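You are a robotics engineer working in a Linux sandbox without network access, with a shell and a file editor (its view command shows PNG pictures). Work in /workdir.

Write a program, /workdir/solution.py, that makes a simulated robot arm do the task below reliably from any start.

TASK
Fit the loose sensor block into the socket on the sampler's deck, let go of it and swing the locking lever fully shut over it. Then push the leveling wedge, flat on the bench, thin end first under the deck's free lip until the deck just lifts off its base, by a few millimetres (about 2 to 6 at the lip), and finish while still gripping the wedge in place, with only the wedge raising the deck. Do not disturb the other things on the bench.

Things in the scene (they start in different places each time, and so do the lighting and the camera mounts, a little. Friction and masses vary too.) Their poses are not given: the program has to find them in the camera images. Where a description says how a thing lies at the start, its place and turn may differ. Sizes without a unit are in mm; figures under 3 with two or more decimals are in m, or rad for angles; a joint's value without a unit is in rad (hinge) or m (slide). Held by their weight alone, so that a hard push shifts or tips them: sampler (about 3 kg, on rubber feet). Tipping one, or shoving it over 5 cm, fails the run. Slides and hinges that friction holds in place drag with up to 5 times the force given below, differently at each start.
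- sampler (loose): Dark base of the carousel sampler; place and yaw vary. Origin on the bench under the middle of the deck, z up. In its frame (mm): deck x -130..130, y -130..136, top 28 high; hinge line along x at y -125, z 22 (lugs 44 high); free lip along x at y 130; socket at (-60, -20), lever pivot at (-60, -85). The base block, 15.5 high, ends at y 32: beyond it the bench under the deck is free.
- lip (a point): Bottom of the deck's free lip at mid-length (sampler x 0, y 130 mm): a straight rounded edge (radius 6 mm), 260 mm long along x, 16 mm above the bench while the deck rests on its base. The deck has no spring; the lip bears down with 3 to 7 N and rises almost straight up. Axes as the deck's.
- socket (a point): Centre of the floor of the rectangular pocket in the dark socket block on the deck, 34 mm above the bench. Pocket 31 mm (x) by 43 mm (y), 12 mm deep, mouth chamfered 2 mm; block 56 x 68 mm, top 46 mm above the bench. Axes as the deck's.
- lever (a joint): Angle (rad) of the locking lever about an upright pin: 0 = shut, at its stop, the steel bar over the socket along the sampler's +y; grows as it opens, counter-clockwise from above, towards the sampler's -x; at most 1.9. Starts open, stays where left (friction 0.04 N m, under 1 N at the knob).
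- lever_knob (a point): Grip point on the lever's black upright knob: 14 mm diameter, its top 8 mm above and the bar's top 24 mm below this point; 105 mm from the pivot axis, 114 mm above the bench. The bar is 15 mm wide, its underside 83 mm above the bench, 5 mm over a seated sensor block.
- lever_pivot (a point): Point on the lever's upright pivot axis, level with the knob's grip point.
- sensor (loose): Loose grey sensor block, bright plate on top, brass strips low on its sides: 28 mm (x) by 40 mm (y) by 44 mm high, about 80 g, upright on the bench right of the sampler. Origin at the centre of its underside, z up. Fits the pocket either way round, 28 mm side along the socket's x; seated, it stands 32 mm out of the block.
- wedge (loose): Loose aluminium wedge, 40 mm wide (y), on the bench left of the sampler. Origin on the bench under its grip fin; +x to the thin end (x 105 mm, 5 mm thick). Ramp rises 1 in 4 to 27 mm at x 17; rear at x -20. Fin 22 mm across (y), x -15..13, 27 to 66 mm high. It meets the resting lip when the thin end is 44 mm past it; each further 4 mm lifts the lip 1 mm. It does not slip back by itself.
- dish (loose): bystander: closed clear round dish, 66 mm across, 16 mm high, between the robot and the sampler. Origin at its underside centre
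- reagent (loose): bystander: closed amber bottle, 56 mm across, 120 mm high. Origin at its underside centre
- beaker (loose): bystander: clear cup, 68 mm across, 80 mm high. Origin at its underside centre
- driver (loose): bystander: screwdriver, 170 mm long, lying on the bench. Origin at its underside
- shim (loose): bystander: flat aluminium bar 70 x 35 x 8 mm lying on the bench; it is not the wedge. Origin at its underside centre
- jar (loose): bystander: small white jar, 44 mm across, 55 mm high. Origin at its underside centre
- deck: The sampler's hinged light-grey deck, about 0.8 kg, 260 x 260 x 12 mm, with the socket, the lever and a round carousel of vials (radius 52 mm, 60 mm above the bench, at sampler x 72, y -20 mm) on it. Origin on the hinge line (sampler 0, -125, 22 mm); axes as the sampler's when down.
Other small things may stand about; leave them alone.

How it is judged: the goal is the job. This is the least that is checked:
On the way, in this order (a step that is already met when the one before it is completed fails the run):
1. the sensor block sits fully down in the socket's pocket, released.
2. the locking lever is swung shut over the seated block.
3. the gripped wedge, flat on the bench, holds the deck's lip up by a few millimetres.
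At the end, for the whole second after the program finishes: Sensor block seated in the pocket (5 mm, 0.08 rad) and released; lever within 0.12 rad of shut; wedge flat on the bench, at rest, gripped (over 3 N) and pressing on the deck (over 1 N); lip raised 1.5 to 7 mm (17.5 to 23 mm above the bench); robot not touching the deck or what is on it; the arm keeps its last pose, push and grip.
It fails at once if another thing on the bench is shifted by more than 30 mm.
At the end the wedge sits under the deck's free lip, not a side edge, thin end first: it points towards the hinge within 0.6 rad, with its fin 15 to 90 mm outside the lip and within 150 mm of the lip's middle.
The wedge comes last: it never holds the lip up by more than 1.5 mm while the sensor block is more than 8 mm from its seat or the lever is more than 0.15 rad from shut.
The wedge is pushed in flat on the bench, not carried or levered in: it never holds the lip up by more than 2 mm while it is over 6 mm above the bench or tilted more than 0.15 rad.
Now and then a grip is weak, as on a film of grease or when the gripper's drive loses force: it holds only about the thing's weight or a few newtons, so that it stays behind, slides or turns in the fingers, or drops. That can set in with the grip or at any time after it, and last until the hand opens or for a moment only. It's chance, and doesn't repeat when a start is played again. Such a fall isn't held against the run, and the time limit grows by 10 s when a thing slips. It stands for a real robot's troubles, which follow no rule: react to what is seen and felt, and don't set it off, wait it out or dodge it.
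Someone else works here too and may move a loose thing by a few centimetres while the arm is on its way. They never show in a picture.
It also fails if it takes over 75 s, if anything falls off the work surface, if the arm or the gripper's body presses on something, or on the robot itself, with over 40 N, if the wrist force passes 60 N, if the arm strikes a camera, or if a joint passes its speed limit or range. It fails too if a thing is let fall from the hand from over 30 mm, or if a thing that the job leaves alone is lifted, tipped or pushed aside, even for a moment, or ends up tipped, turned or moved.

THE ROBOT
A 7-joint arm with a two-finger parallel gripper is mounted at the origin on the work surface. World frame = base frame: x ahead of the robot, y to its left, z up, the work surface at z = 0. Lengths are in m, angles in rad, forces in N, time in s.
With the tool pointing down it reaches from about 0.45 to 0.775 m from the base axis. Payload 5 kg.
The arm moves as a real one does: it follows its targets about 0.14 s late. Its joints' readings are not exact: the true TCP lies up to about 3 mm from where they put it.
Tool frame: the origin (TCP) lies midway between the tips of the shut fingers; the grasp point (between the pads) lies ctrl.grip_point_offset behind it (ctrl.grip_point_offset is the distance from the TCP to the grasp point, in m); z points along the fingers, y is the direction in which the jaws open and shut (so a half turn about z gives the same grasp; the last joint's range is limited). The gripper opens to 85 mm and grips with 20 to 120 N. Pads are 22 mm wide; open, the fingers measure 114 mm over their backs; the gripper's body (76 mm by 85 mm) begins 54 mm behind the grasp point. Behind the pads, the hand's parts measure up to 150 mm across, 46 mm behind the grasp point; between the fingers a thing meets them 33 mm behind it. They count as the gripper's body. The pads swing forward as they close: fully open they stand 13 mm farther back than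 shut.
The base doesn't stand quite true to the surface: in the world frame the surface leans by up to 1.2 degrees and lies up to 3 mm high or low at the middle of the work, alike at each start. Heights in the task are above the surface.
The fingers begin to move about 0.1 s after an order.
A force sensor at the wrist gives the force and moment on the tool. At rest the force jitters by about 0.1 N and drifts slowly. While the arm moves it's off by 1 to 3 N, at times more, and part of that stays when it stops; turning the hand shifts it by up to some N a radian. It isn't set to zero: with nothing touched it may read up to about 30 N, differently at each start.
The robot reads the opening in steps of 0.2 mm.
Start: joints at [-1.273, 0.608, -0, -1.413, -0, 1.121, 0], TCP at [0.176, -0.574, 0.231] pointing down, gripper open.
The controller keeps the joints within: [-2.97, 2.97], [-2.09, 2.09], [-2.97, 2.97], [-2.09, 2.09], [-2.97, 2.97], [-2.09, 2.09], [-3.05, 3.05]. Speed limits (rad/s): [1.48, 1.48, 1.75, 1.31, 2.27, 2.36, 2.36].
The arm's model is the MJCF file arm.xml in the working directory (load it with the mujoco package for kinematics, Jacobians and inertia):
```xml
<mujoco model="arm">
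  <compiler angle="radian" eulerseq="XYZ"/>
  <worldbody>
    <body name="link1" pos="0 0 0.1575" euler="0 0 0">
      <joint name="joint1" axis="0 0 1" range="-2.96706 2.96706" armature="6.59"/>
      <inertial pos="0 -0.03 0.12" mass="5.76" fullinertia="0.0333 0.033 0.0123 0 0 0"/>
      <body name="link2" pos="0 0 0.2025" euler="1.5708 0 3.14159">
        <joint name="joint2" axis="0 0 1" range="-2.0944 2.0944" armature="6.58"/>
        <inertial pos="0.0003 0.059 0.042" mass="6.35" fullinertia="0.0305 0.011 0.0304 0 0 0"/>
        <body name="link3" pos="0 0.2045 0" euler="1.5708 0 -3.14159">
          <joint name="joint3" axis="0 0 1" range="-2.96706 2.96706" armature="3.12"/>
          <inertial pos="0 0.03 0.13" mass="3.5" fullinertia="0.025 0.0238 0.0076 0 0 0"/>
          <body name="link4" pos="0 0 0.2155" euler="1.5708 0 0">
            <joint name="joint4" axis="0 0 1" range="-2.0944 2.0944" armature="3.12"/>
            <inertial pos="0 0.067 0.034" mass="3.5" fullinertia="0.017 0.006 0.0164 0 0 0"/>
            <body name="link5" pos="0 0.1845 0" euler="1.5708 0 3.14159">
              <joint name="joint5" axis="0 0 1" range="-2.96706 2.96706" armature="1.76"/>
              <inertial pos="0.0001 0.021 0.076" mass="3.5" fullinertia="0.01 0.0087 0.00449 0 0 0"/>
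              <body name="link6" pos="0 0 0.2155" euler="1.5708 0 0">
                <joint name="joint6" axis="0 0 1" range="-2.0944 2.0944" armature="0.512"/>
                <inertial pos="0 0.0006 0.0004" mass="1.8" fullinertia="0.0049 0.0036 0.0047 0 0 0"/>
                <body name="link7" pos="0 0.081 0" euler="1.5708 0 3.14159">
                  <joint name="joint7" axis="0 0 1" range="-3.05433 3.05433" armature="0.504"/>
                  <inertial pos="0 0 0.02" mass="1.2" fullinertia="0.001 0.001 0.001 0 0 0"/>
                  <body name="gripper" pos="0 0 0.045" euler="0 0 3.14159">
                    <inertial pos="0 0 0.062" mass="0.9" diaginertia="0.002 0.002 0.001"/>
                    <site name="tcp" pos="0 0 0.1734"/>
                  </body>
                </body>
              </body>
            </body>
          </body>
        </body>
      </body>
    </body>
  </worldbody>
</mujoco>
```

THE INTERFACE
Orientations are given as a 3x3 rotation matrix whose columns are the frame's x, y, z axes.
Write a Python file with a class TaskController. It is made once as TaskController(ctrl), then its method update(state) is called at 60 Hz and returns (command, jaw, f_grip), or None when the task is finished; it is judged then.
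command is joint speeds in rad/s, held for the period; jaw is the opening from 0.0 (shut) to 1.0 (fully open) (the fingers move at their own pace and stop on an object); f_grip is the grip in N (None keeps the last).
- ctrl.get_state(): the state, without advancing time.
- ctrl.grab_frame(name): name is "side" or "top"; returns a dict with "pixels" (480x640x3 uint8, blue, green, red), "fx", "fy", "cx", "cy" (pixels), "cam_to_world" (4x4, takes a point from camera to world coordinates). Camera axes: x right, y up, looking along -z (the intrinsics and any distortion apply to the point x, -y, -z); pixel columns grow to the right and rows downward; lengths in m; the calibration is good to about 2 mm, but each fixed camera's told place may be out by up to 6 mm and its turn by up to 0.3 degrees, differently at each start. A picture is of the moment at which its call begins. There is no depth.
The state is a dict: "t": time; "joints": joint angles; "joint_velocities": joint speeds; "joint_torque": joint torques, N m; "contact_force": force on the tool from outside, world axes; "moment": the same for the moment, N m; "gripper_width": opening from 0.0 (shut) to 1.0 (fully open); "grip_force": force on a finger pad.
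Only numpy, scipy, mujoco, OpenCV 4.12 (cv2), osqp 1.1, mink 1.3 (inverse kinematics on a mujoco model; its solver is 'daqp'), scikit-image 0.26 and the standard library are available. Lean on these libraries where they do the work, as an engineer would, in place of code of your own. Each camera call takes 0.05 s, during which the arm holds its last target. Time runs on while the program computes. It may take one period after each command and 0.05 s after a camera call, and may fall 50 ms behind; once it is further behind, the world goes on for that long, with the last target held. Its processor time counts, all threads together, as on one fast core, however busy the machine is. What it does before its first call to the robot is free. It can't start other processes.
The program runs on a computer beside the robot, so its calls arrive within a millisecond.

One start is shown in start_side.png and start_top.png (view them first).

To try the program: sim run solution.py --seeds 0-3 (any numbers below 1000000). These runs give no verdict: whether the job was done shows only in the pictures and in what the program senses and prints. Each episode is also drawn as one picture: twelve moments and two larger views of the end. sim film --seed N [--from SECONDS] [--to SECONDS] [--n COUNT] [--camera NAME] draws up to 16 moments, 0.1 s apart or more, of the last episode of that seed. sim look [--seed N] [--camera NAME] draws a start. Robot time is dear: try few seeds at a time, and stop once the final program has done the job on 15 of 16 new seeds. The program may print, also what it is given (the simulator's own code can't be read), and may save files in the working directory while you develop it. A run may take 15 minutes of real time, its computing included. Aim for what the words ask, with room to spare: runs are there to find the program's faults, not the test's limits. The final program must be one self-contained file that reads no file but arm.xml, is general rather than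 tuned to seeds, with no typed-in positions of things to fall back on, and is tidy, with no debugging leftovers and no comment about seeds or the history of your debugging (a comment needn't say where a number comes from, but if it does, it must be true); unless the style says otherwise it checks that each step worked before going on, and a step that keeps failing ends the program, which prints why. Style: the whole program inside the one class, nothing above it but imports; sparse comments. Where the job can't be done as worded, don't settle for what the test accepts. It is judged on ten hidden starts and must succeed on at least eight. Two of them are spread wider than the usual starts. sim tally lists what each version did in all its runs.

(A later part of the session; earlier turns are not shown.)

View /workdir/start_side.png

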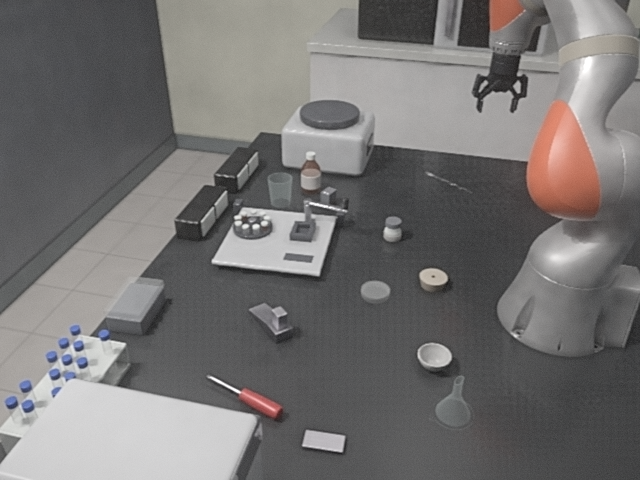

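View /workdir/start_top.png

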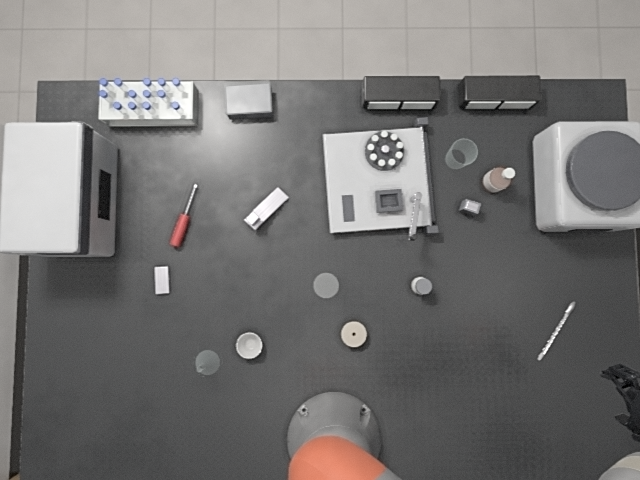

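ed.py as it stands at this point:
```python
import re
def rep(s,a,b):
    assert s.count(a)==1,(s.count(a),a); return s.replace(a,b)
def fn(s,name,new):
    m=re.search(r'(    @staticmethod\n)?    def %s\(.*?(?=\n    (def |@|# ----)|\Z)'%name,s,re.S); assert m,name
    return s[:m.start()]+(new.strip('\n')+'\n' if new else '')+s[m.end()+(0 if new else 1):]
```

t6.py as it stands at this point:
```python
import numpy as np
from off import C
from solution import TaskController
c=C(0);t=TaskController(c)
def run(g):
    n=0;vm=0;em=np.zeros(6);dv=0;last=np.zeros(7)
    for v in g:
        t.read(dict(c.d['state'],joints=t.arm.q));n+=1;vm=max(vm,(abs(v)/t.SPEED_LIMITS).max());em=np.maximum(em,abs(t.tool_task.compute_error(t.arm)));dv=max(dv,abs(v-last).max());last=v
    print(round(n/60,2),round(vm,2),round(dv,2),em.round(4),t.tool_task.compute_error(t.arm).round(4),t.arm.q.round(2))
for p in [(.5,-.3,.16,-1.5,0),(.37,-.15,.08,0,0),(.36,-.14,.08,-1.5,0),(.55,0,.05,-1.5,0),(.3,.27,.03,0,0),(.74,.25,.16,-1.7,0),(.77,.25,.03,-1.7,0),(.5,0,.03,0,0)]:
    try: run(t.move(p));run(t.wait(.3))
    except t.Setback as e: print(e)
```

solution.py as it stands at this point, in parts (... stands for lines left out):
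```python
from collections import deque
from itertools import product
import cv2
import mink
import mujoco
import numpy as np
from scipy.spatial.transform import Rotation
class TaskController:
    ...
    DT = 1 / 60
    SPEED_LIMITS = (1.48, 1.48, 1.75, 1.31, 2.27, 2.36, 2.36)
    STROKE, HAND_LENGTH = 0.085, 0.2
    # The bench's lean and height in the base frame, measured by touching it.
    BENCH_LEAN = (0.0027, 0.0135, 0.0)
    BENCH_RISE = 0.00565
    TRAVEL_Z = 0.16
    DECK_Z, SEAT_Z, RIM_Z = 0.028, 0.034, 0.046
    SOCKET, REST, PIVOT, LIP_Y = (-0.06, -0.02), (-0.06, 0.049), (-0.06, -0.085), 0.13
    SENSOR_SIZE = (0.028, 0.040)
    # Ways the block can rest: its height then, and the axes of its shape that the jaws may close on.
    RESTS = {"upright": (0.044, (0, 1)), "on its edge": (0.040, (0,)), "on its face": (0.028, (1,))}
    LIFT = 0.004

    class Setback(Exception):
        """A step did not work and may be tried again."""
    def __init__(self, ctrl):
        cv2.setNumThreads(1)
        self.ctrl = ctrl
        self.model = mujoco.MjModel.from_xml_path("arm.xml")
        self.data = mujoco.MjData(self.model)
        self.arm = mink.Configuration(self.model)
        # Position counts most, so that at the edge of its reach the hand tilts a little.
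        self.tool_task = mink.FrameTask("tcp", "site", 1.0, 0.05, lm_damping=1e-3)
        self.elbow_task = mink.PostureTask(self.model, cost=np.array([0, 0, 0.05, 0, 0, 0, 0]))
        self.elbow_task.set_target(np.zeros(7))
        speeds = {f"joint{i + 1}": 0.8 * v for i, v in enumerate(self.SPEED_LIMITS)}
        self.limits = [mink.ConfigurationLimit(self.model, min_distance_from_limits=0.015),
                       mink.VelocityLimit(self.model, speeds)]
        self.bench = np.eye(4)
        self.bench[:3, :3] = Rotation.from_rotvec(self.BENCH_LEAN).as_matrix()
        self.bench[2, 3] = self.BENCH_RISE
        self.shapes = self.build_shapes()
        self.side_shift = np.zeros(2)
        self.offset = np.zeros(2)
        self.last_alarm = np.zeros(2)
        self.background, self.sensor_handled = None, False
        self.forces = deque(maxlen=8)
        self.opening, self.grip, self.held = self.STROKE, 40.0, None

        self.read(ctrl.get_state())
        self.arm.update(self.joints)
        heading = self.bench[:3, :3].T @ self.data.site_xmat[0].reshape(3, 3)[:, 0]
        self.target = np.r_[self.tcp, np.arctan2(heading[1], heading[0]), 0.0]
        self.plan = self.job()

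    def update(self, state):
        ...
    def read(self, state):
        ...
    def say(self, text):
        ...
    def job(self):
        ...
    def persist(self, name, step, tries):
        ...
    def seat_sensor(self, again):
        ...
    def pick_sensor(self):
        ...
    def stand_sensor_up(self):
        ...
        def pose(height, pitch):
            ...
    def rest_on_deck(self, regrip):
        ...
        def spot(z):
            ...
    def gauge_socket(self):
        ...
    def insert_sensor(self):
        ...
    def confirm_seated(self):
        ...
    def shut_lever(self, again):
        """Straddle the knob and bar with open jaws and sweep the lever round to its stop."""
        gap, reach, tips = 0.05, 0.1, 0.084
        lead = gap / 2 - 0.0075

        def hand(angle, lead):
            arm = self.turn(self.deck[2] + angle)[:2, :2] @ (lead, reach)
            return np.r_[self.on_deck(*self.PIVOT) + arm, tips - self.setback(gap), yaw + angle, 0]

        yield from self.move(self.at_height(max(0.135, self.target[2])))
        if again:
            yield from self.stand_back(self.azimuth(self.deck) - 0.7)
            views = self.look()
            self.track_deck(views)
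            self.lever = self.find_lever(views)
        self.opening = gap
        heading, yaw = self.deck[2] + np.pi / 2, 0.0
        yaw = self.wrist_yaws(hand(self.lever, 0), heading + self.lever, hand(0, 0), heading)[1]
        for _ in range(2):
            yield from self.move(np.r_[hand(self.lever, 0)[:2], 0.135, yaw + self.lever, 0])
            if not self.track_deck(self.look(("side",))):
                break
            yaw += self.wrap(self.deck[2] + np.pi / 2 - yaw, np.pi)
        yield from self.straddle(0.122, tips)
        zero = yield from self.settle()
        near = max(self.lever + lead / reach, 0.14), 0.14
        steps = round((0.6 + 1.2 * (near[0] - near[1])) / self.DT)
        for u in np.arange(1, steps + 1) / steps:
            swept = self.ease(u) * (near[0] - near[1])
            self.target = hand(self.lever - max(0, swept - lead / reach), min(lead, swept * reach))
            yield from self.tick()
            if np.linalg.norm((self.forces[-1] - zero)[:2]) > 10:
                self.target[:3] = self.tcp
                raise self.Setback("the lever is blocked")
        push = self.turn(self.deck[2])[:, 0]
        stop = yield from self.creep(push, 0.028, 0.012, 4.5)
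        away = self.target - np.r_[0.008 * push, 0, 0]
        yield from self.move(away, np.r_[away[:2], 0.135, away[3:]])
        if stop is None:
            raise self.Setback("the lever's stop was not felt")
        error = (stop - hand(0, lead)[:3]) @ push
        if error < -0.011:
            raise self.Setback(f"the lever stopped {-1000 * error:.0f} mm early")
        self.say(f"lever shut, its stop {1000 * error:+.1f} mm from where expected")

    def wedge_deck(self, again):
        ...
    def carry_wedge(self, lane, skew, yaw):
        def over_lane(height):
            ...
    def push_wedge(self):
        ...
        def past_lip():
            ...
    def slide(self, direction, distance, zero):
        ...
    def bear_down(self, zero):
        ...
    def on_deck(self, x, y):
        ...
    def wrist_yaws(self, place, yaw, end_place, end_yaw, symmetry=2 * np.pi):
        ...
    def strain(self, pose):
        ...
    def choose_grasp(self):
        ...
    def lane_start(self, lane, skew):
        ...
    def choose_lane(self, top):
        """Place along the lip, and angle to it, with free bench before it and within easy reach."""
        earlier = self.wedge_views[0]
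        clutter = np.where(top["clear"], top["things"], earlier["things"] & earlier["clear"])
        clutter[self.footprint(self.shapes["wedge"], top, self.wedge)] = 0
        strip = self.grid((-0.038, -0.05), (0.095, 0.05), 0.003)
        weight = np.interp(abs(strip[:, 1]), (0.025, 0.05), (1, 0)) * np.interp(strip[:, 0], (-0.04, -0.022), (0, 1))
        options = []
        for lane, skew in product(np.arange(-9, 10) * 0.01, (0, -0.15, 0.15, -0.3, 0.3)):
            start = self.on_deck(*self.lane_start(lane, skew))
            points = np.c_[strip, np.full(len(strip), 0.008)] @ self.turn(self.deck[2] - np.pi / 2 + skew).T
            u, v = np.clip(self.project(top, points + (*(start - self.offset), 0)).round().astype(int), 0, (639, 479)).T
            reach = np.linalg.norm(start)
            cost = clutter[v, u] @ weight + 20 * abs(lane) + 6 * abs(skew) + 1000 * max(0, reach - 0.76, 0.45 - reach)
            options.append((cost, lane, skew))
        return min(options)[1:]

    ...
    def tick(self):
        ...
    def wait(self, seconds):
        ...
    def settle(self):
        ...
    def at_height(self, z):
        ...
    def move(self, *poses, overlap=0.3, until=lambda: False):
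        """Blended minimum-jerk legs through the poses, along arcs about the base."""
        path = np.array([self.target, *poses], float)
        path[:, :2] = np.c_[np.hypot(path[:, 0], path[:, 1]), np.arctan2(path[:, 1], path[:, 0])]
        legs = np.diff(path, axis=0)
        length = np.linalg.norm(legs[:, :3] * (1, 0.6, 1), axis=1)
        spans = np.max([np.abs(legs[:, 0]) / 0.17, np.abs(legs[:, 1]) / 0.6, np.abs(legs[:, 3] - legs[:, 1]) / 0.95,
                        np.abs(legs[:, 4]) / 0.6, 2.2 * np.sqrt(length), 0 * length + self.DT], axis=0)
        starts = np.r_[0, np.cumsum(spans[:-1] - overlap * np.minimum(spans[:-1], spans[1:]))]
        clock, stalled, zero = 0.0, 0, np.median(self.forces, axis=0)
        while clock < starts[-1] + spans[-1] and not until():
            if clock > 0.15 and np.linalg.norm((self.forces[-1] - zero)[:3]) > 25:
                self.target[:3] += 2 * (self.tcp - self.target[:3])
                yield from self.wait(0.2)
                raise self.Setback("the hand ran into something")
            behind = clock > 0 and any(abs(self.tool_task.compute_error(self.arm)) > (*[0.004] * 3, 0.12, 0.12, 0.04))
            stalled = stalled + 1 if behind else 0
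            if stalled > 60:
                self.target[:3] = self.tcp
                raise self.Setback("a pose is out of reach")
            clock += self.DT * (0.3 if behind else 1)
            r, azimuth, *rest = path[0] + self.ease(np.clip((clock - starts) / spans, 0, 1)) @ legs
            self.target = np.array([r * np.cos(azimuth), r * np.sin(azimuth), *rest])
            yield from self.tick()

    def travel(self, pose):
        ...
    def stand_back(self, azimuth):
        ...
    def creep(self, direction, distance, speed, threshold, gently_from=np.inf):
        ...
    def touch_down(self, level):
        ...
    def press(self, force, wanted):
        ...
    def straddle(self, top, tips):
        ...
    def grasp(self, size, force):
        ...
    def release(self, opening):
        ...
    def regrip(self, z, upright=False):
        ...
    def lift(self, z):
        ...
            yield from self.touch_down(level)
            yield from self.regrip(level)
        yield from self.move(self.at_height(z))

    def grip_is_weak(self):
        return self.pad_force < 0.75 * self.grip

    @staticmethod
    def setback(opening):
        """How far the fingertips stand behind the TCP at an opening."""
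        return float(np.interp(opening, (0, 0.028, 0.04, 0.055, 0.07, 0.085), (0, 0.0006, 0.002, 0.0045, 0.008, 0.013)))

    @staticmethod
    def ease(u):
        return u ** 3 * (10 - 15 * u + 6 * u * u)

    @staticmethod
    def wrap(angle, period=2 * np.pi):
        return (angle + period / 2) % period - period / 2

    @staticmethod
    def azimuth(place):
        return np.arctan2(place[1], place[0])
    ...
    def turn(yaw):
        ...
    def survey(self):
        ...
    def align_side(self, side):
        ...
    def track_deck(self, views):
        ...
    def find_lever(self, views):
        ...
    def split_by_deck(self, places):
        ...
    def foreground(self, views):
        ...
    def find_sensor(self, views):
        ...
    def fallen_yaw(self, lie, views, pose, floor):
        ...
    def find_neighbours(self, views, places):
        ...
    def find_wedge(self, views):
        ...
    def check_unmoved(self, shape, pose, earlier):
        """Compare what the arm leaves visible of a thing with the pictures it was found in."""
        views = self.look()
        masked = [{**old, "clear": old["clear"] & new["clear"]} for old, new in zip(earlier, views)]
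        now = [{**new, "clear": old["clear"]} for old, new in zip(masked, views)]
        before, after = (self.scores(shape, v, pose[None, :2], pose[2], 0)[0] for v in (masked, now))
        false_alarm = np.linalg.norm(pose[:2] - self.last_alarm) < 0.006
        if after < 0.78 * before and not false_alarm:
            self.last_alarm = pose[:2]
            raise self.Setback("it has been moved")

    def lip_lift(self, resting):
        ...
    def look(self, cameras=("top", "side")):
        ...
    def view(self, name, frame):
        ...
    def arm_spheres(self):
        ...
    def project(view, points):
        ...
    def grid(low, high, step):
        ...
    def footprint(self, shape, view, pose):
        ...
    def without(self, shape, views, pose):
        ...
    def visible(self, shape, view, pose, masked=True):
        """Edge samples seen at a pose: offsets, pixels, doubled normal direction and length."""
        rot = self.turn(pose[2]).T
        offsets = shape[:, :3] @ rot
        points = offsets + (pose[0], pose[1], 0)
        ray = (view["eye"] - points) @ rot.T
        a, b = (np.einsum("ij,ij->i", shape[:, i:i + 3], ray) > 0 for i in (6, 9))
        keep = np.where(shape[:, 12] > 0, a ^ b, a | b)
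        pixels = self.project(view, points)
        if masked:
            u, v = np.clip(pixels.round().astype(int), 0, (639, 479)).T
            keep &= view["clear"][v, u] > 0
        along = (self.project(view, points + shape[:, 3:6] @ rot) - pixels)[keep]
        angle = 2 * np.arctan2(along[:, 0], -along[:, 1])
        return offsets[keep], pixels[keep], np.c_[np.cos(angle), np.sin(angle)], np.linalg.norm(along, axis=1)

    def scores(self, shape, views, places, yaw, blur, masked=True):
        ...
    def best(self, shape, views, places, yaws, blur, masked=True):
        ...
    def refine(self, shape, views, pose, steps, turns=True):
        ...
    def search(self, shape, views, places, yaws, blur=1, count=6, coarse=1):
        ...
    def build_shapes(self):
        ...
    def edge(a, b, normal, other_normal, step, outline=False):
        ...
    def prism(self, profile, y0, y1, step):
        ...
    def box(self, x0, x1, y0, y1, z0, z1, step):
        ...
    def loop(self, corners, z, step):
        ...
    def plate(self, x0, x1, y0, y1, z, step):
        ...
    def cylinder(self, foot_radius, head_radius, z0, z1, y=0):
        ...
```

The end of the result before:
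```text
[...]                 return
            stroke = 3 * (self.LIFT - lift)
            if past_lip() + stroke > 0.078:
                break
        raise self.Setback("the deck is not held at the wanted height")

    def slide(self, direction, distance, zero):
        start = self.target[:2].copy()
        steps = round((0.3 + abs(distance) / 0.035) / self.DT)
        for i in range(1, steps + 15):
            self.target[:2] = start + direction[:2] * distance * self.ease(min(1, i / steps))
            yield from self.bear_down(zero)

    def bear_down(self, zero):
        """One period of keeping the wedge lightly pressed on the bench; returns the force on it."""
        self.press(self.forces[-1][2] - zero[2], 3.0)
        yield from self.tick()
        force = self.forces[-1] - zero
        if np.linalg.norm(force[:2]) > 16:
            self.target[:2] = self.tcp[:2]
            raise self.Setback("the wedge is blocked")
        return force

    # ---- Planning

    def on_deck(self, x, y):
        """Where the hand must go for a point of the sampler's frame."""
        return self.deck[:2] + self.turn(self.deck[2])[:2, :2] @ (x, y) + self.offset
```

```bash
cd /workdir; cat > e11.py <<'E'
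from ed import *
s=open('solution.py').read()
s=s.replace("RESTS","LIES").replace("self.REST","self.TOUCH_DOWN")
s=rep(s,"""    SOCKET, REST, PIVOT, LIP_Y = (-0.06, -0.02), (-0.06, 0.049), (-0.06, -0.085), 0.13
""","""    # In the sampler's frame.
    SOCKET, PIVOT, LIP_Y = (-0.06, -0.02), (-0.06, -0.085), 0.13
    TOUCH_DOWN = (-0.06, 0.049)
""")
s=rep(s,"""        self.offset = np.zeros(2)
""","""        self.offset = np.zeros(2)  # From where the cameras see a thing to where the arm finds it.
""")
s=rep(s,"""            return (*self.on_deck(self.TOUCH_DOWN[0], self.TOUCH_DOWN[1] + 0.008 * regrip), z, self.deck[2] + self.sensor_yaw, self.target[4])
""","""            place = self.on_deck(self.TOUCH_DOWN[0], self.TOUCH_DOWN[1] + 0.008 * regrip)
            return (*place, z, self.deck[2] + self.sensor_yaw, self.target[4])
""")
s=rep(s,"""            strain = self.strain((*tip, yaw, pitch)) + self.strain((*self.on_deck(*self.TOUCH_DOWN), 0.046, end_yaw, pitch))
""","""            strain = (self.strain((*tip, yaw, pitch))
                      + self.strain((*self.on_deck(*self.TOUCH_DOWN), 0.046, end_yaw, pitch)))
""")
s=rep(s,"""        near = max(self.lever + lead / reach, 0.14), 0.14
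        steps = round((0.6 + 1.2 * (near[0] - near[1])) / self.DT)
        for u in np.arange(1, steps + 1) / steps:
            swept = self.ease(u) * (near[0] - near[1])
""","""        sweep = max(0, self.lever + lead / reach - 0.14)
        steps = round((0.6 + 1.2 * sweep) / self.DT)
        for u in np.arange(1, steps + 1) / steps:
            swept = self.ease(u) * sweep
""")
s=rep(s,"""        self.say(f"lever shut,""","""        self.offset += error * push[:2]
        self.say(f"lever shut,""")
s=rep(s,"""        path[:, :2] = np.c_[np.hypot(path[:, 0], path[:, 1]), np.arctan2(path[:, 1], path[:, 0])]
        legs = np.diff(path, axis=0)
        length = np.linalg.norm(legs[:, :3] * (1, 0.6, 1), axis=1)
        spans = np.max([np.abs(legs[:, 0]) / 0.17, np.abs(legs[:, 1]) / 0.6, np.abs(legs[:, 3] - legs[:, 1]) / 0.95,
                        np.abs(legs[:, 4]) / 0.6, 2.2 * np.sqrt(length), 0 * length + self.DT], axis=0)
""","""        path[:, :2] = np.c_[np.hypot(path[:, 0], path[:, 1]), np.arctan2(path[:, 1], path[:, 0])]
        legs = np.diff(path, axis=0)
        length = np.linalg.norm(legs[:, :3] * (1, 0.6, 1), axis=1)
        elbow = np.diff(2 * np.arccos(np.minimum(path[:, 0] / 0.82, 1)))
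        turning = np.abs([elbow / 0.52, legs[:, 1] / 0.6, (legs[:, 3] - legs[:, 1]) / 0.95, legs[:, 4] / 0.6]).max(0)
        spans = np.maximum(turning, 2.2 * np.sqrt(length)).clip(self.DT)
""")
s=rep(s,"""        false_alarm = np""","""        # A thing found again at the same place had not been moved, only shaded or hidden.
        false_alarm = np""")
s=rep(s,"""            u, v = np.clip(self.project(top, points + (*(start - self.offset), 0)).round().astype(int), 0, (639, 479)).T
""","""            u, v = self.nearest(self.project(top, points + (*(start - self.offset), 0)))
""")
s=rep(s,"u, v = np.clip(pixels.round().astype(int), 0, (639, 479)).T","u, v = self.nearest(pixels)")
s=rep(s,"""    @staticmethod
    def grid(""","""    @staticmethod
    def nearest(pixels):
        return np.clip(pixels.round().astype(int), 0, (639, 479)).T

    @staticmethod
    def grid(""")
open('solution.py','w').write(s)
E
python e11.py; sed -i 's/s.REST/s.TOUCH_DOWN/' inj.py; python t6.py | cut -c1-90 | awk 'NR%2'; awk 'length>120{print FILENAME": "FNR}' solution.py; sed -n '420,760p' solution.py
```

```bash
cd /workdir; sim run solution.py --seeds 1000-1007 | cut -c1-200
```

```text
1.48 0.63 0.81 [0.0001 0.0001 0.     0.0001 0.0001 0.0001] [-0. -0.  0. -0.  0.  0.] [-0.5
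1.42 0.75 0.42 [0.0003 0.0001 0.     0.0132 0.0328 0.    ] [-0.0003 -0.0001  0.     -0.013
1.6 0.75 0.06 [0.0004 0.0006 0.0001 0.0703 0.0532 0.    ] [-0.0003  0.0006  0.0001  0.0703
1.17 0.6 0.8 [0.0003 0.0006 0.0001 0.0703 0.0331 0.0001] [-0. -0.  0. -0.  0.  0.] [-0.   
1.5 0.61 0.34 [0.0002 0.0002 0.     0.018  0.0204 0.    ] [-0.0002  0.0002 -0.      0.018 
2.88 0.76 0.18 [0.0002 0.0002 0.     0.018  0.0204 0.    ] [-0. -0. -0. -0.  0.  0.] [ 0.3
0.82 0.56 0.07 [0. 0. 0. 0. 0. 0.] [-0. -0.  0. -0.  0.  0.] [ 0.31  1.5  -0.   -0.24  0.0
2.92 0.72 0.04 [0.0001 0.     0.     0.     0.     0.    ] [-0.  0.  0.  0.  0.  0.] [-0. 

    def on_deck(self, x, y):
        """Where the hand must go for a point of the sampler's frame."""
        return self.deck[:2] + self.turn(self.deck[2])[:2, :2] @ (x, y) + self.offset

    def wrist_yaws(self, place, yaw, end_place, end_yaw, symmetry=2 * np.pi):
        """Hand yaws for a grip and its goal: least turning within the last joint's range."""
        change = self.wrap(end_yaw - yaw, symmetry)
        options = []
        for first in self.target[3] + self.wrap(yaw - self.target[3], np.pi) + np.pi * np.arange(-1, 2):
            for last in first + change + symmetry * np.arange(-1, 2):
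                wrist = max(abs(self.azimuth(p) - a) for p, a in ((place, first), (end_place, last)))
                cost = abs(first - self.target[3]) + 2 * abs(last - first) + 100 * max(0, wrist - 2.8)
                options.append((cost, first, last))
        return min(options)[1:]

    def strain(self, pose):
        """How far a hand pose is beyond the arm's reach or too near a straight wrist."""
        hand = self.turn(pose[3]) @ (np.sin(pose[4]), 0, np.cos(pose[4]))
        wrist = np.array(pose[:3]) + 0.2994 * hand - (0, 0, 0.36)
        span, out = np.linalg.norm(wrist), np.linalg.norm(wrist[:2])
        forearm = np.arccos(np.clip((span ** 2 + 0.4 ** 2 - 0.42 ** 2) / (0.8 * span), -1, 1))
        bend = np.arctan2(out, -wrist[2]) - forearm + np.arctan2(hand[:2] @ wrist[:2] / out, hand[2])
        return max(0, 0.424 - span, span - 0.8, 0.1 * (0.22 - bend))

    def choose_grasp(self):
        """Axis of the block to close on, fingertip height, opening and lean that best clear its neighbours."""
        parts = [(*self.PIVOT, 0.011, 0.095), (0.072, -0.02, 0.052, 0.06)]
        parts += [(x, y, 0.011, 0.044) for x in (-0.141, 0.141) for y in (-0.133, -0.117)]
        parts += [(self.SOCKET[0], self.SOCKET[1] + y, 0.03, self.RIM_Z) for y in (-0.008, 0.008)]
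        for reach, height in ((0.035, 0.09), (0.06, 0.09), (0.085, 0.09), (0.105, 0.122)):
            parts.append((*(self.PIVOT + reach * self.turn(self.lever)[:2, 1]), 0.008, height))
        posts = np.array([(*(self.on_deck(x, y) - self.offset), r, h) for x, y, r, h in parts] + self.bystanders)
        square = np.c_[self.grid((-1, -1), (1, 1), 0.25), np.ones(81)]
        rounded = square[np.hypot(square[:, 0], square[:, 1]) < 1.15]
        options = []
        top, axes = self.LIES[self.lie]
        depths = max(0.008, top - 0.026), top - 0.016
        pitches = (0, -0.15, 0.15, -0.3, 0.3, -0.45, 0.45) if self.lie == "upright" else (0,)
        for across, tips, margin, pitch in product(axes, depths, (0.014, 0.010), pitches):
            half = self.SENSOR_SIZE[across] / 2 + margin
            # The hand in slices: half sizes across and along the jaws, and height over the tips.
            fingers = ((0.012, half + 0.015, 0), (0.013, half + 0.024, 0.025), (0.014, half + 0.033, 0.04),
                       (0.02, half + 0.012, 0.04), (0.015, 0.072, 0.066))
            slices = [square * s for s in fingers] + [rounded * (0.038, 0.043, z) for z in (0.068, 0.095, 0.12)]
            yaw = self.sensor[2] + (np.pi / 2, 0)[across]
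            tip = np.r_[self.sensor[:2], self.sensor_floor + tips]
            hand = Rotation.from_euler("ZY", (yaw, pitch)).apply(np.vstack(slices)) + tip
            beside = np.linalg.norm(hand[:, None, :2] - posts[:, :2], axis=2) - posts[:, 2]
            room = np.maximum(beside, 3 * (hand[:, 2:] - posts[:, 3])).min()
            end_yaw = yaw + self.wrap(self.deck[2] - self.sensor[2], np.pi)
            strain = (self.strain((*tip, yaw, pitch))
                      + self.strain((*self.on_deck(*self.TOUCH_DOWN), 0.046, end_yaw, pitch)))
            merit = min(room, 0.014) - 0.002 * across - 0.2 * tips + 0.6 * margin - 0.01 * abs(pitch) - 10 * strain
            options.append((merit, room, across, tips, 2 * half, pitch))
        _, room, *grasp = max(options)
        if room < 0.006:
            self.say(f"the block is hemmed in: {1000 * room:.0f} mm to spare")
        return grasp

    def lane_start(self, lane, skew):
        """Place of the wedge in the sampler's frame when it points at the lip from just outside."""
        back = 0.128 + 0.02 * abs(np.tan(skew))
        return np.array([lane - back * np.sin(skew), self.LIP_Y + back * np.cos(skew)])

    def choose_lane(self, top):
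        """Place along the lip, and angle to it, with free bench before it and within easy reach."""
        earlier = self.wedge_views[0]
        clutter = np.where(top["clear"], top["things"], earlier["things"] & earlier["clear"])
        clutter[self.footprint(self.shapes["wedge"], top, self.wedge)] = 0
        strip = self.grid((-0.038, -0.05), (0.095, 0.05), 0.003)
        weight = np.interp(abs(strip[:, 1]), (0.025, 0.05), (1, 0)) * np.interp(strip[:, 0], (-0.04, -0.022), (0, 1))
        options = []
        for lane, skew in product(np.arange(-9, 10) * 0.01, (0, -0.15, 0.15, -0.3, 0.3)):
            start = self.on_deck(*self.lane_start(lane, skew))
            points = np.c_[strip, np.full(len(strip), 0.008)] @ self.turn(self.deck[2] - np.pi / 2 + skew).T
            u, v = self.nearest(self.project(top, points + (*(start - self.offset), 0)))
            reach = np.linalg.norm(start)
            cost = clutter[v, u] @ weight + 20 * abs(lane) + 6 * abs(skew) + 1000 * max(0, reach - 0.76, 0.45 - reach)
            options.append((cost, lane, skew))
        return min(options)[1:]

    # ---- Motion

    def tick(self):
        x, y, z, yaw, pitch = self.target
        pose = np.eye(4)
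        pose[:3, :3] = Rotation.from_euler("ZYX", (yaw, pitch, np.pi)).as_matrix()
        pose[:3, 3] = x, y, z
        self.tool_task.set_target(mink.SE3.from_matrix(self.bench @ pose))
        speeds = mink.solve_ik(self.arm, [self.tool_task, self.elbow_task], self.DT, "daqp", 1e-6, limits=self.limits)
        self.arm.integrate_inplace(speeds, self.DT)
        yield speeds
        if self.held is not None and self.width < self.held - 0.006:
            self.held = None
            self.opening = self.width
            self.target[:3] = self.tcp
            raise self.Setback("the grip was lost")

    def wait(self, seconds):
        for _ in range(round(seconds / self.DT)):
            yield from self.tick()

    def settle(self):
        """Let the arm come to rest; returns the force reading there."""
        for i in range(45):
            yield from self.tick()
            if i >= 7 and np.linalg.norm(self.tcp - self.target[:3]) < 0.0008:
                break
        return np.mean(list(self.forces)[-4:], axis=0)

    def at_height(self, z):
        return np.r_[self.target[:2], z, self.target[3:]]

    def move(self, *poses, overlap=0.3, until=lambda: False):
        """Blended minimum-jerk legs through the poses, along arcs about the base."""
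        path = np.array([self.target, *poses], float)
        path[:, :2] = np.c_[np.hypot(path[:, 0], path[:, 1]), np.arctan2(path[:, 1], path[:, 0])]
        legs = np.diff(path, axis=0)
        length = np.linalg.norm(legs[:, :3] * (1, 0.6, 1), axis=1)
        elbow = np.diff(2 * np.arccos(np.minimum(path[:, 0] / 0.82, 1)))
        turning = np.abs([elbow / 0.52, legs[:, 1] / 0.6, (legs[:, 3] - legs[:, 1]) / 0.95, legs[:, 4] / 0.6]).max(0)
        spans = np.maximum(turning, 2.2 * np.sqrt(length)).clip(self.DT)
        starts = np.r_[0, np.cumsum(spans[:-1] - overlap * np.minimum(spans[:-1], spans[1:]))]
        clock, stalled, zero = 0.0, 0, np.median(self.forces, axis=0)
        while clock < starts[-1] + spans[-1] and not until():
            if clock > 0.15 and np.linalg.norm((self.forces[-1] - zero)[:3]) > 25:
                self.target[:3] += 2 * (self.tcp - self.target[:3])
                yield from self.wait(0.2)
                raise self.Setback("the hand ran into something")
            behind = clock > 0 and any(abs(self.tool_task.compute_error(self.arm)) > (*[0.004] * 3, 0.12, 0.12, 0.04))
            stalled = stalled + 1 if behind else 0
            if stalled > 60:
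                self.target[:3] = self.tcp
                raise self.Setback("a pose is out of reach")
            clock += self.DT * (0.3 if behind else 1)
            r, azimuth, *rest = path[0] + self.ease(np.clip((clock - starts) / spans, 0, 1)) @ legs
            self.target = np.array([r * np.cos(azimuth), r * np.sin(azimuth), *rest])
            yield from self.tick()

    def travel(self, pose):
        z = max(self.TRAVEL_Z, self.target[2])
        yield from self.move(self.at_height(z), (*pose[:2], self.TRAVEL_Z, *pose[3:]), pose)

    def stand_back(self, azimuth):
        """Take the empty hand out of the top camera's way."""
        yaw = azimuth + np.clip(self.target[3] - self.azimuth(self.target), -2.5, 2.5)
        yield from self.move(self.at_height(max(self.TRAVEL_Z, self.target[2])),
                             (0.5 * np.cos(azimuth), 0.5 * np.sin(azimuth), 0.22, yaw, 0))

    def creep(self, direction, distance, speed, threshold, gently_from=np.inf):
        """Advance until something resists; returns the hand's place at the touch, or None."""
        direction = np.array(direction, float)
        zero = yield from self.settle()
        start, gone, waited = self.target[:3].copy(), 0.0, 0
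        while waited < 8:
            gone = min(distance, gone + (speed if gone < gently_from else 0.008) * self.DT)
            waited += gone == distance
            self.target[:3] = start + direction * gone
            yield from self.tick()
            if (zero - self.forces[-1])[[3, 4, 2]] @ direction > threshold:
                touch = self.tcp.copy()
                self.target[:3] += direction * ((touch - self.target[:3]) @ direction - 0.003)
                yield from self.wait(0.05)
                self.target[:3] += direction * 0.0024
                return touch
        return None

    def touch_down(self, level):
        """Descend on a surface expected with the hand at the level; returns the hand's height there, or None."""
        self.target[2] = max(self.target[2], level + 0.002)
        above = self.target[2] - level
        touch = yield from self.creep((0, 0, -1), above + 0.005, 0.019, 2.0, above - 0.002)
        return None if touch is None else touch[2]

    def press(self, force, wanted):
        """One period of regulating the downward force."""
        if force > wanted + 2:
            self.target[2] = max(self.target[2], self.tcp[2] - 0.0002)
        self.target[2] -= np.clip((wanted - force) / wanted, -1, 1) * (0.003 if force < 1 else 0.0015) * self.DT

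    def straddle(self, top, tips):
        """Lower the open fingers round a thing, slowly where they might land on its top."""
        back = self.setback(self.opening)
        yield from self.move(self.at_height(min(self.target[2], top - back + 0.004 + 0.011 * abs(self.target[4]))))
        touch = yield from self.creep((0, 0, -1), self.target[2] - (top - back - 0.004), 0.022, 4.0)
        if touch is not None:
            raise self.Setback("the fingers landed on something")
        yield from self.move(self.at_height(tips - back))

    def grasp(self, size, force):
        """Close the jaws, keeping the fingertips at their height."""
        rise = self.setback(self.opening) - self.setback(size)
        self.opening, self.grip = 0.0, force
        yield from self.move(self.at_height(self.target[2] + rise))
        widths = deque(maxlen=6)
        for _ in range(70):
            yield from self.tick()
            widths.append(self.width)
            if len(widths) == 6 and np.ptp(widths) < 0.0003 and self.width < size + 0.012:
                break
        if abs(self.width - size) > 0.003:
            yield from self.release(size + 0.03)
            raise self.Setback("the jaws did not close on the thing as expected")
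        self.held = size

    def release(self, opening):
        self.held, self.opening = None, min(opening, self.STROKE)
        for _ in range(50):
            yield from self.tick()
            if self.width > self.opening - 0.002:
                break

    def regrip(self, z, upright=False):
        """Let the held thing settle where it touches and take it again at the given height."""
        size = self.held
        yield from self.release(size + 0.012)
        if upright:
            yield from self.move(np.r_[self.target[:4], 0])
        z -= self.setback(self.opening) - self.setback(size)
        if self.target[2] > z + 0.003:
            yield from self.creep((0, 0, -1), self.target[2] - z, 0.022, 4.0)
        else:
            yield from self.move(self.at_height(z))
        yield from self.grasp(size, self.grip)

    def lift(self, z):
        """Raise the held thing; if the grip gives on the way, put it back and grip afresh."""
        level = self.target[2]
        for _ in range(2):
            yield from self.move(self.at_height(z), until=self.grip_is_weak)
            if not self.grip_is_weak():
                return
            self.say(f"the grip has weakened to {self.pad_force:.0f} N")
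            self.target[2] = (self.target[2] + self.tcp[2]) / 2
            yield from self.move(self.at_height(min(self.target[2], level + 0.024)))
            yield from self.touch_down(level)
            yield from self.regrip(level)
        yield from self.move(self.at_height(z))

    def grip_is_weak(self):
        return self.pad_force < 0.75 * self.grip

    @staticmethod
    def setback(opening):
        """How far the fingertips stand behind the TCP at an opening."""
        return float(np.interp(opening, (0, 0.028, 0.04, 0.055, 0.07, 0.085), (0, 0.0006, 0.002, 0.0045, 0.008, 0.013)))

    @staticmethod
    def ease(u):
        return u ** 3 * (10 - 15 * u + 6 * u * u)

    @staticmethod
    def wrap(angle, period=2 * np.pi):
        return (angle + period / 2) % period - period / 2

    @staticmethod
    def azimuth(place):
        return np.arctan2(place[1], place[0])

    @staticmethod
    def turn(yaw):
        c, s = np.cos(yaw), np.sin(yaw)
        return np.array([[c, -s, 0], [s, c, 0], [0, 0, 1]])

    # ---- Finding things

    def survey(self):
        views = top, side = self.look()
        shape = self.shapes["deck"]
        self.deck, score = self.search(shape, [top], self.grid((0.42, -0.35), (0.84, 0.3), 0.008),
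                                       np.arange(-0.9, 0.91, 0.06), blur=2, count=2)
        if score < 0.35:
            raise self.Setback("the sampler is not in view")
        self.align_side(side)
        self.deck_from_side = self.refine(shape, [side], self.deck, (0.001, 0.0005))[0]
        self.lever = self.find_lever(views)
        self.say(f"sampler at {self.deck.round(3)}, lever at {self.lever:.2f} rad")
        self.find_sensor(views)
        self.find_wedge(views)
        self.background = self.without(self.shapes["wedge"], self.without(self.sensor_shape, views, self.sensor),
                                       self.wedge)

    def align_side(self, side):
        """Shift the side camera's picture so that it agrees with the top camera on the deck."""
        _, pixels, normal, weight = self.visible(self.shapes["deck"], side, self.deck)
        for step, blur in ((1, 1), (0.15, 0)):
            shifts = self.side_shift + self.grid((-12, -12), (12, 12), 1) * step
            seen = cv2.remap(side["field"][blur], np.float32(pixels + shifts[:, None]), None, cv2.INTER_LINEAR)
            self.side_shift = shifts[np.einsum("spk,pk,p->s", seen, normal, weight).argmax()]
        side["P"][:2] += np.outer(self.side_shift, side["P"][2])
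        # Part of the disagreement is the top camera's own error.
        origin, *steps = self.project(side, np.r_[self.deck[:2], self.DECK_Z] + 0.01 * np.eye(3, k=-1))
        self.offset = 0.01 * np.linalg.solve((steps - origin).T, self.side_shift) * (0.4, 0.2)

    def track_deck(self, views):
        """Follow the sampler in the side view; returns whether it has been moved."""
        last = self.deck_from_side
        pose, score = self.search(self.shapes["deck"], views[-1:], self.grid(last[:2] - 0.06, last[:2] + 0.06, 0.005),
                                  last[2] + np.arange(-8, 9) * 0.04, count=1)
        if score < 0.3:
            raise self.Setback("the sampler is not in view")
        moved = np.linalg.norm((pose - last) * (1, 1, 0.13)) > 0.003
        if moved:
            self.say(f"the sampler has moved by {(pose - last).round(3)}")
            self.deck, self.deck_from_side = self.deck + pose - last, pose
        return moved

    def find_lever(self, views):
        pivot = (self.on_deck(*self.PIVOT) - self.offset)[None]
        angles = np.arange(-0.1, 2.0, 0.02)
        scores = [self.scores(self.shapes["lever"], views, pivot, self.deck[2] + a, 0)[0] for a in angles]
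        return angles[np.argmax(scores)]

    def split_by_deck(self, places):
        inside = np.abs((places - self.deck[:2]) @ self.turn(self.deck[2])[:2, :2]).max(1) < 0.135
        return places[~inside], places[inside]

    def foreground(self, views):
        """The views less the edges of all that stood about at the start, but for the block and the wedge."""
        return [{**new, "field": [a - b for a, b in zip(new["field"], old["field"])]}
                for new, old in zip(views, self.background)]

    def find_sensor(self, views):
        places = self.grid((0.15, -0.65), (0.82, self.deck[1] + 0.2), 0.004)
        reach = np.linalg.norm(places, axis=1)
        on_bench, on_deck = self.split_by_deck(places[(reach > 0.33) & (reach < 0.85)])
        yaws = np.arange(12) * np.pi / 12
        if self.background is None:
            # The jar looks much like the block: it is ruled out where it is the better match.
            jar, score = self.search(self.shapes["jar"], views, on_bench, [0.0], count=4, coarse=2)
            around = self.grid(jar[:2] - 0.02, jar[:2] + 0.02, 0.004)
            is_jar = score > self.search(self.shapes["upright"], views, around, yaws, count=2)[1]
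            pictures = self.without(self.shapes["jar"], views, jar) if is_jar else views
            searches = [("upright", 0.0, on_bench)]
        else:
            pictures = self.foreground(views)
            lies = self.LIES if self.sensor_handled else ["upright"]
            searches = [(lie, *level) for lie in lies for level in ((0.0, on_bench), (self.DECK_Z, on_deck))]
        found = []
        for lie, floor, places in searches:
```

```text
seed 1000: ran (41.13 s, 1.18 s of it while the program computed)
  peaks (forces smoothed over 0.04 s; joint_speed as a share of its limit): {'wrist_N': 15.55, 'joint_speed': 0.72}; upsets: ['sensor was moved 30 mm at 1.8 s']
  printed:
      0.1 s  sampler at [ 0.64   0.038 -0.118], lever at 1.38 rad
      0.1 s  sensor upright at [ 0.572 -0.341  0.364]
      0.1 s  wedge at [0.536 0.346 5.641]
      3.0 s  seating the sensor: it has been moved
      4.8 s  sensor upright at [ 0.562 -0.313  0.405]
     20.2 s  sensor seated
     27.6 s  lever shut, its stop -0.4 mm from where expected
     38.9 s  lip felt with the thin end 44 mm past it
     39.8 s  lip seen raised by 3.9 mm
     39.8 s  done
seed 1001: stopped at 6.97 s: the force at the wrist passed 60 N (6.97 s, 1.32 s of it while the program computed)
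  peaks (forces smoothed over 0.04 s; joint_speed as a share of its limit): {'wrist_N': 61.41, 'joint_speed': 0.71}; upsets: ['sensor was moved 31 mm at 2.1 s']
  printed:
      0.1 s  sampler at [ 0.599 -0.168  0.139], lever at 1.64 rad
      0.1 s  sensor upright at [ 0.419 -0.289  2.798]
      0.1 s  wedge at [0.384 0.308 0.012]
      0.1 s  the block is hemmed in: -4 mm to spare
      3.0 s  seating the sensor: it has been moved
      4.8 s  sensor upright at [ 0.436 -0.263  2.777]
      4.8 s  the block is hemmed in: -6 mm to spare
seed 1002: ran (38.4 s, 0.88 s of it while the program computed)
  peaks (forces smoothed over 0.04 s; joint_speed as a share of its limit): {'wrist_N': 16.2, 'joint_speed': 0.74}
  printed:
      0.1 s  sampler at [ 0.612 -0.104 -0.041], lever at 1.46 rad
      0.1 s  sensor upright at [ 0.522 -0.389  2.315]
      0.1 s  wedge at [0.367 0.319 6.046]
     16.0 s  sensor seated
     24.4 s  lever shut, its stop -1.0 mm from where expected
     36.1 s  lip felt with the thin end 41 mm past it
     37.1 s  lip seen raised by 3.8 mm
     37.1 s  done
seed 1003: ran (43.03 s, 0.92 s of it while the program computed)
  peaks (forces smoothed over 0.04 s; joint_speed as a share of its limit): {'wrist_N': 18.32, 'joint_speed': 0.74}; upsets: ['sensor was moved 34 mm at 1.7 s']
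  printed:
      0.1 s  sampler at [ 0.533 -0.113  0.062], lever at 1.60 rad
      0.1 s  sensor upright at [ 0.617 -0.32  -0.082]
      0.1 s  wedge at [0.515 0.412 6.158]
      2.8 s  seating the sensor: it has been moved
      4.8 s  sensor upright at [ 0.602 -0.29  -0.061]
     20.0 s  sensor seated
     28.8 s  lever shut, its stop -1.1 mm from where expected
     40.8 s  lip felt with the thin end 46 mm past it
     41.7 s  lip seen raised by 3.9 mm
     41.7 s  done
seed 1004: ran (40.49 s, 0.99 s of it while the program computed)
  peaks (forces smoothed over 0.04 s; joint_speed as a share of its limit): {'wrist_N': 14.52, 'joint_speed': 0.73}; upsets: ['sensor was moved 32 mm at 1.8 s']
  printed:
      0.1 s  sampler at [ 0.662  0.044 -0.048], lever at 1.30 rad
      0.1 s  sensor upright at [ 0.533 -0.251  0.2  ]
      0.1 s  wedge at [0.542 0.347 5.467]
      2.8 s  seating the sensor: it has been moved
      4.6 s  sensor upright at [ 0.503 -0.259  0.18 ]
     19.5 s  sensor seated
     27.3 s  lever shut, its stop -0.9 mm from where expected
     38.2 s  lip felt with the thin end 41 mm past it
     39.2 s  lip seen raised by 4.0 mm
     39.2 s  done
seed 1005: ran (38.54 s, 0.68 s of it while the program computed)
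  peaks (forces smoothed over 0.04 s; joint_speed as a share of its limit): {'wrist_N': 15.62, 'joint_speed': 0.74}
  printed:
      0.1 s  sampler at [ 0.607 -0.071  0.058], lever at 1.58 rad
      0.1 s  sensor upright at [ 0.474 -0.348  2.88 ]
      0.1 s  wedge at [0.556 0.401 5.735]
     16.0 s  sensor seated
     24.7 s  lever shut, its stop -0.9 mm from where expected
     36.3 s  lip felt with the thin end 45 mm past it
     37.2 s  lip seen raised by 3.2 mm
     37.2 s  done
seed 1006: ran (42.11 s, 0.82 s of it while the program computed)
  peaks (forces smoothed over 0.04 s; joint_speed as a share of its limit): {'wrist_N': 15.27, 'joint_speed': 0.74}; upsets: ['sensor was moved 27 mm at 1.5 s']
  printed:
      0.1 s  sampler at [ 0.644  0.013 -0.097], lever at 1.30 rad
      0.1 s  sensor upright at [ 0.462 -0.37  -0.082]
      0.1 s  wedge at [0.444 0.23  0.162]
      2.5 s  seating the sensor: it has been moved
      4.3 s  sensor upright at [ 0.489 -0.376 -0.082]
     19.7 s  sensor seated
     27.5 s  lever shut, its stop -1.0 mm from where expected
     39.8 s  lip felt with the thin end 44 mm past it
     40.8 s  lip seen raised by 3.9 mm
     40.8 s  done
seed 1007: ran (41.78 s, 0.93 s of it while the program computed)
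  peaks (forces smoothed over 0.04 s; joint_speed as a share of its limit): {'wrist_N': 16.84, 'joint_speed': 0.74}; upsets: ['sensor was moved 19 mm at 1.6 s']
  printed:
      0.1 s  sampler at [ 0.601 -0.086 -0.118], lever at 1.64 rad
      0.1 s  sensor upright at [ 0.447 -0.326  2.839]
      0.1 s  wedge at [0.469 0.206 5.747]
      2.7 s  seating the sensor: it has been moved
      4.5 s  sensor upright at [ 0.456 -0.309  2.839]
     19.5 s  sensor seated
     28.5 s  lever shut, its stop -1.0 mm from where expected
     39.5 s  lip felt with the thin end 39 mm past it
     40.5 s  lip seen raised by 3.6 mm
     40.5 s  done
seed 1000 drawn, picture: /workdir/pics/film_119_1000.png
seed 1001 drawn, picture: /workdir/pics/film_119_1001.png
seed 1002 drawn, picture: /workdir/pics/film_119_1002.png
seed 1003 drawn, picture: /workdir/pics/film_119_1003.png
seed 1004 drawn, picture: /workdir/pics/film_119_1004.png
seed 1005 drawn, picture: /workdir/pics/film_119_1005.png
seed 1006 drawn, picture: /workdir/pics/film_119_1006.png
seed 1007 drawn, picture: /workdir/pics/film_119_1007.png
8 run
```

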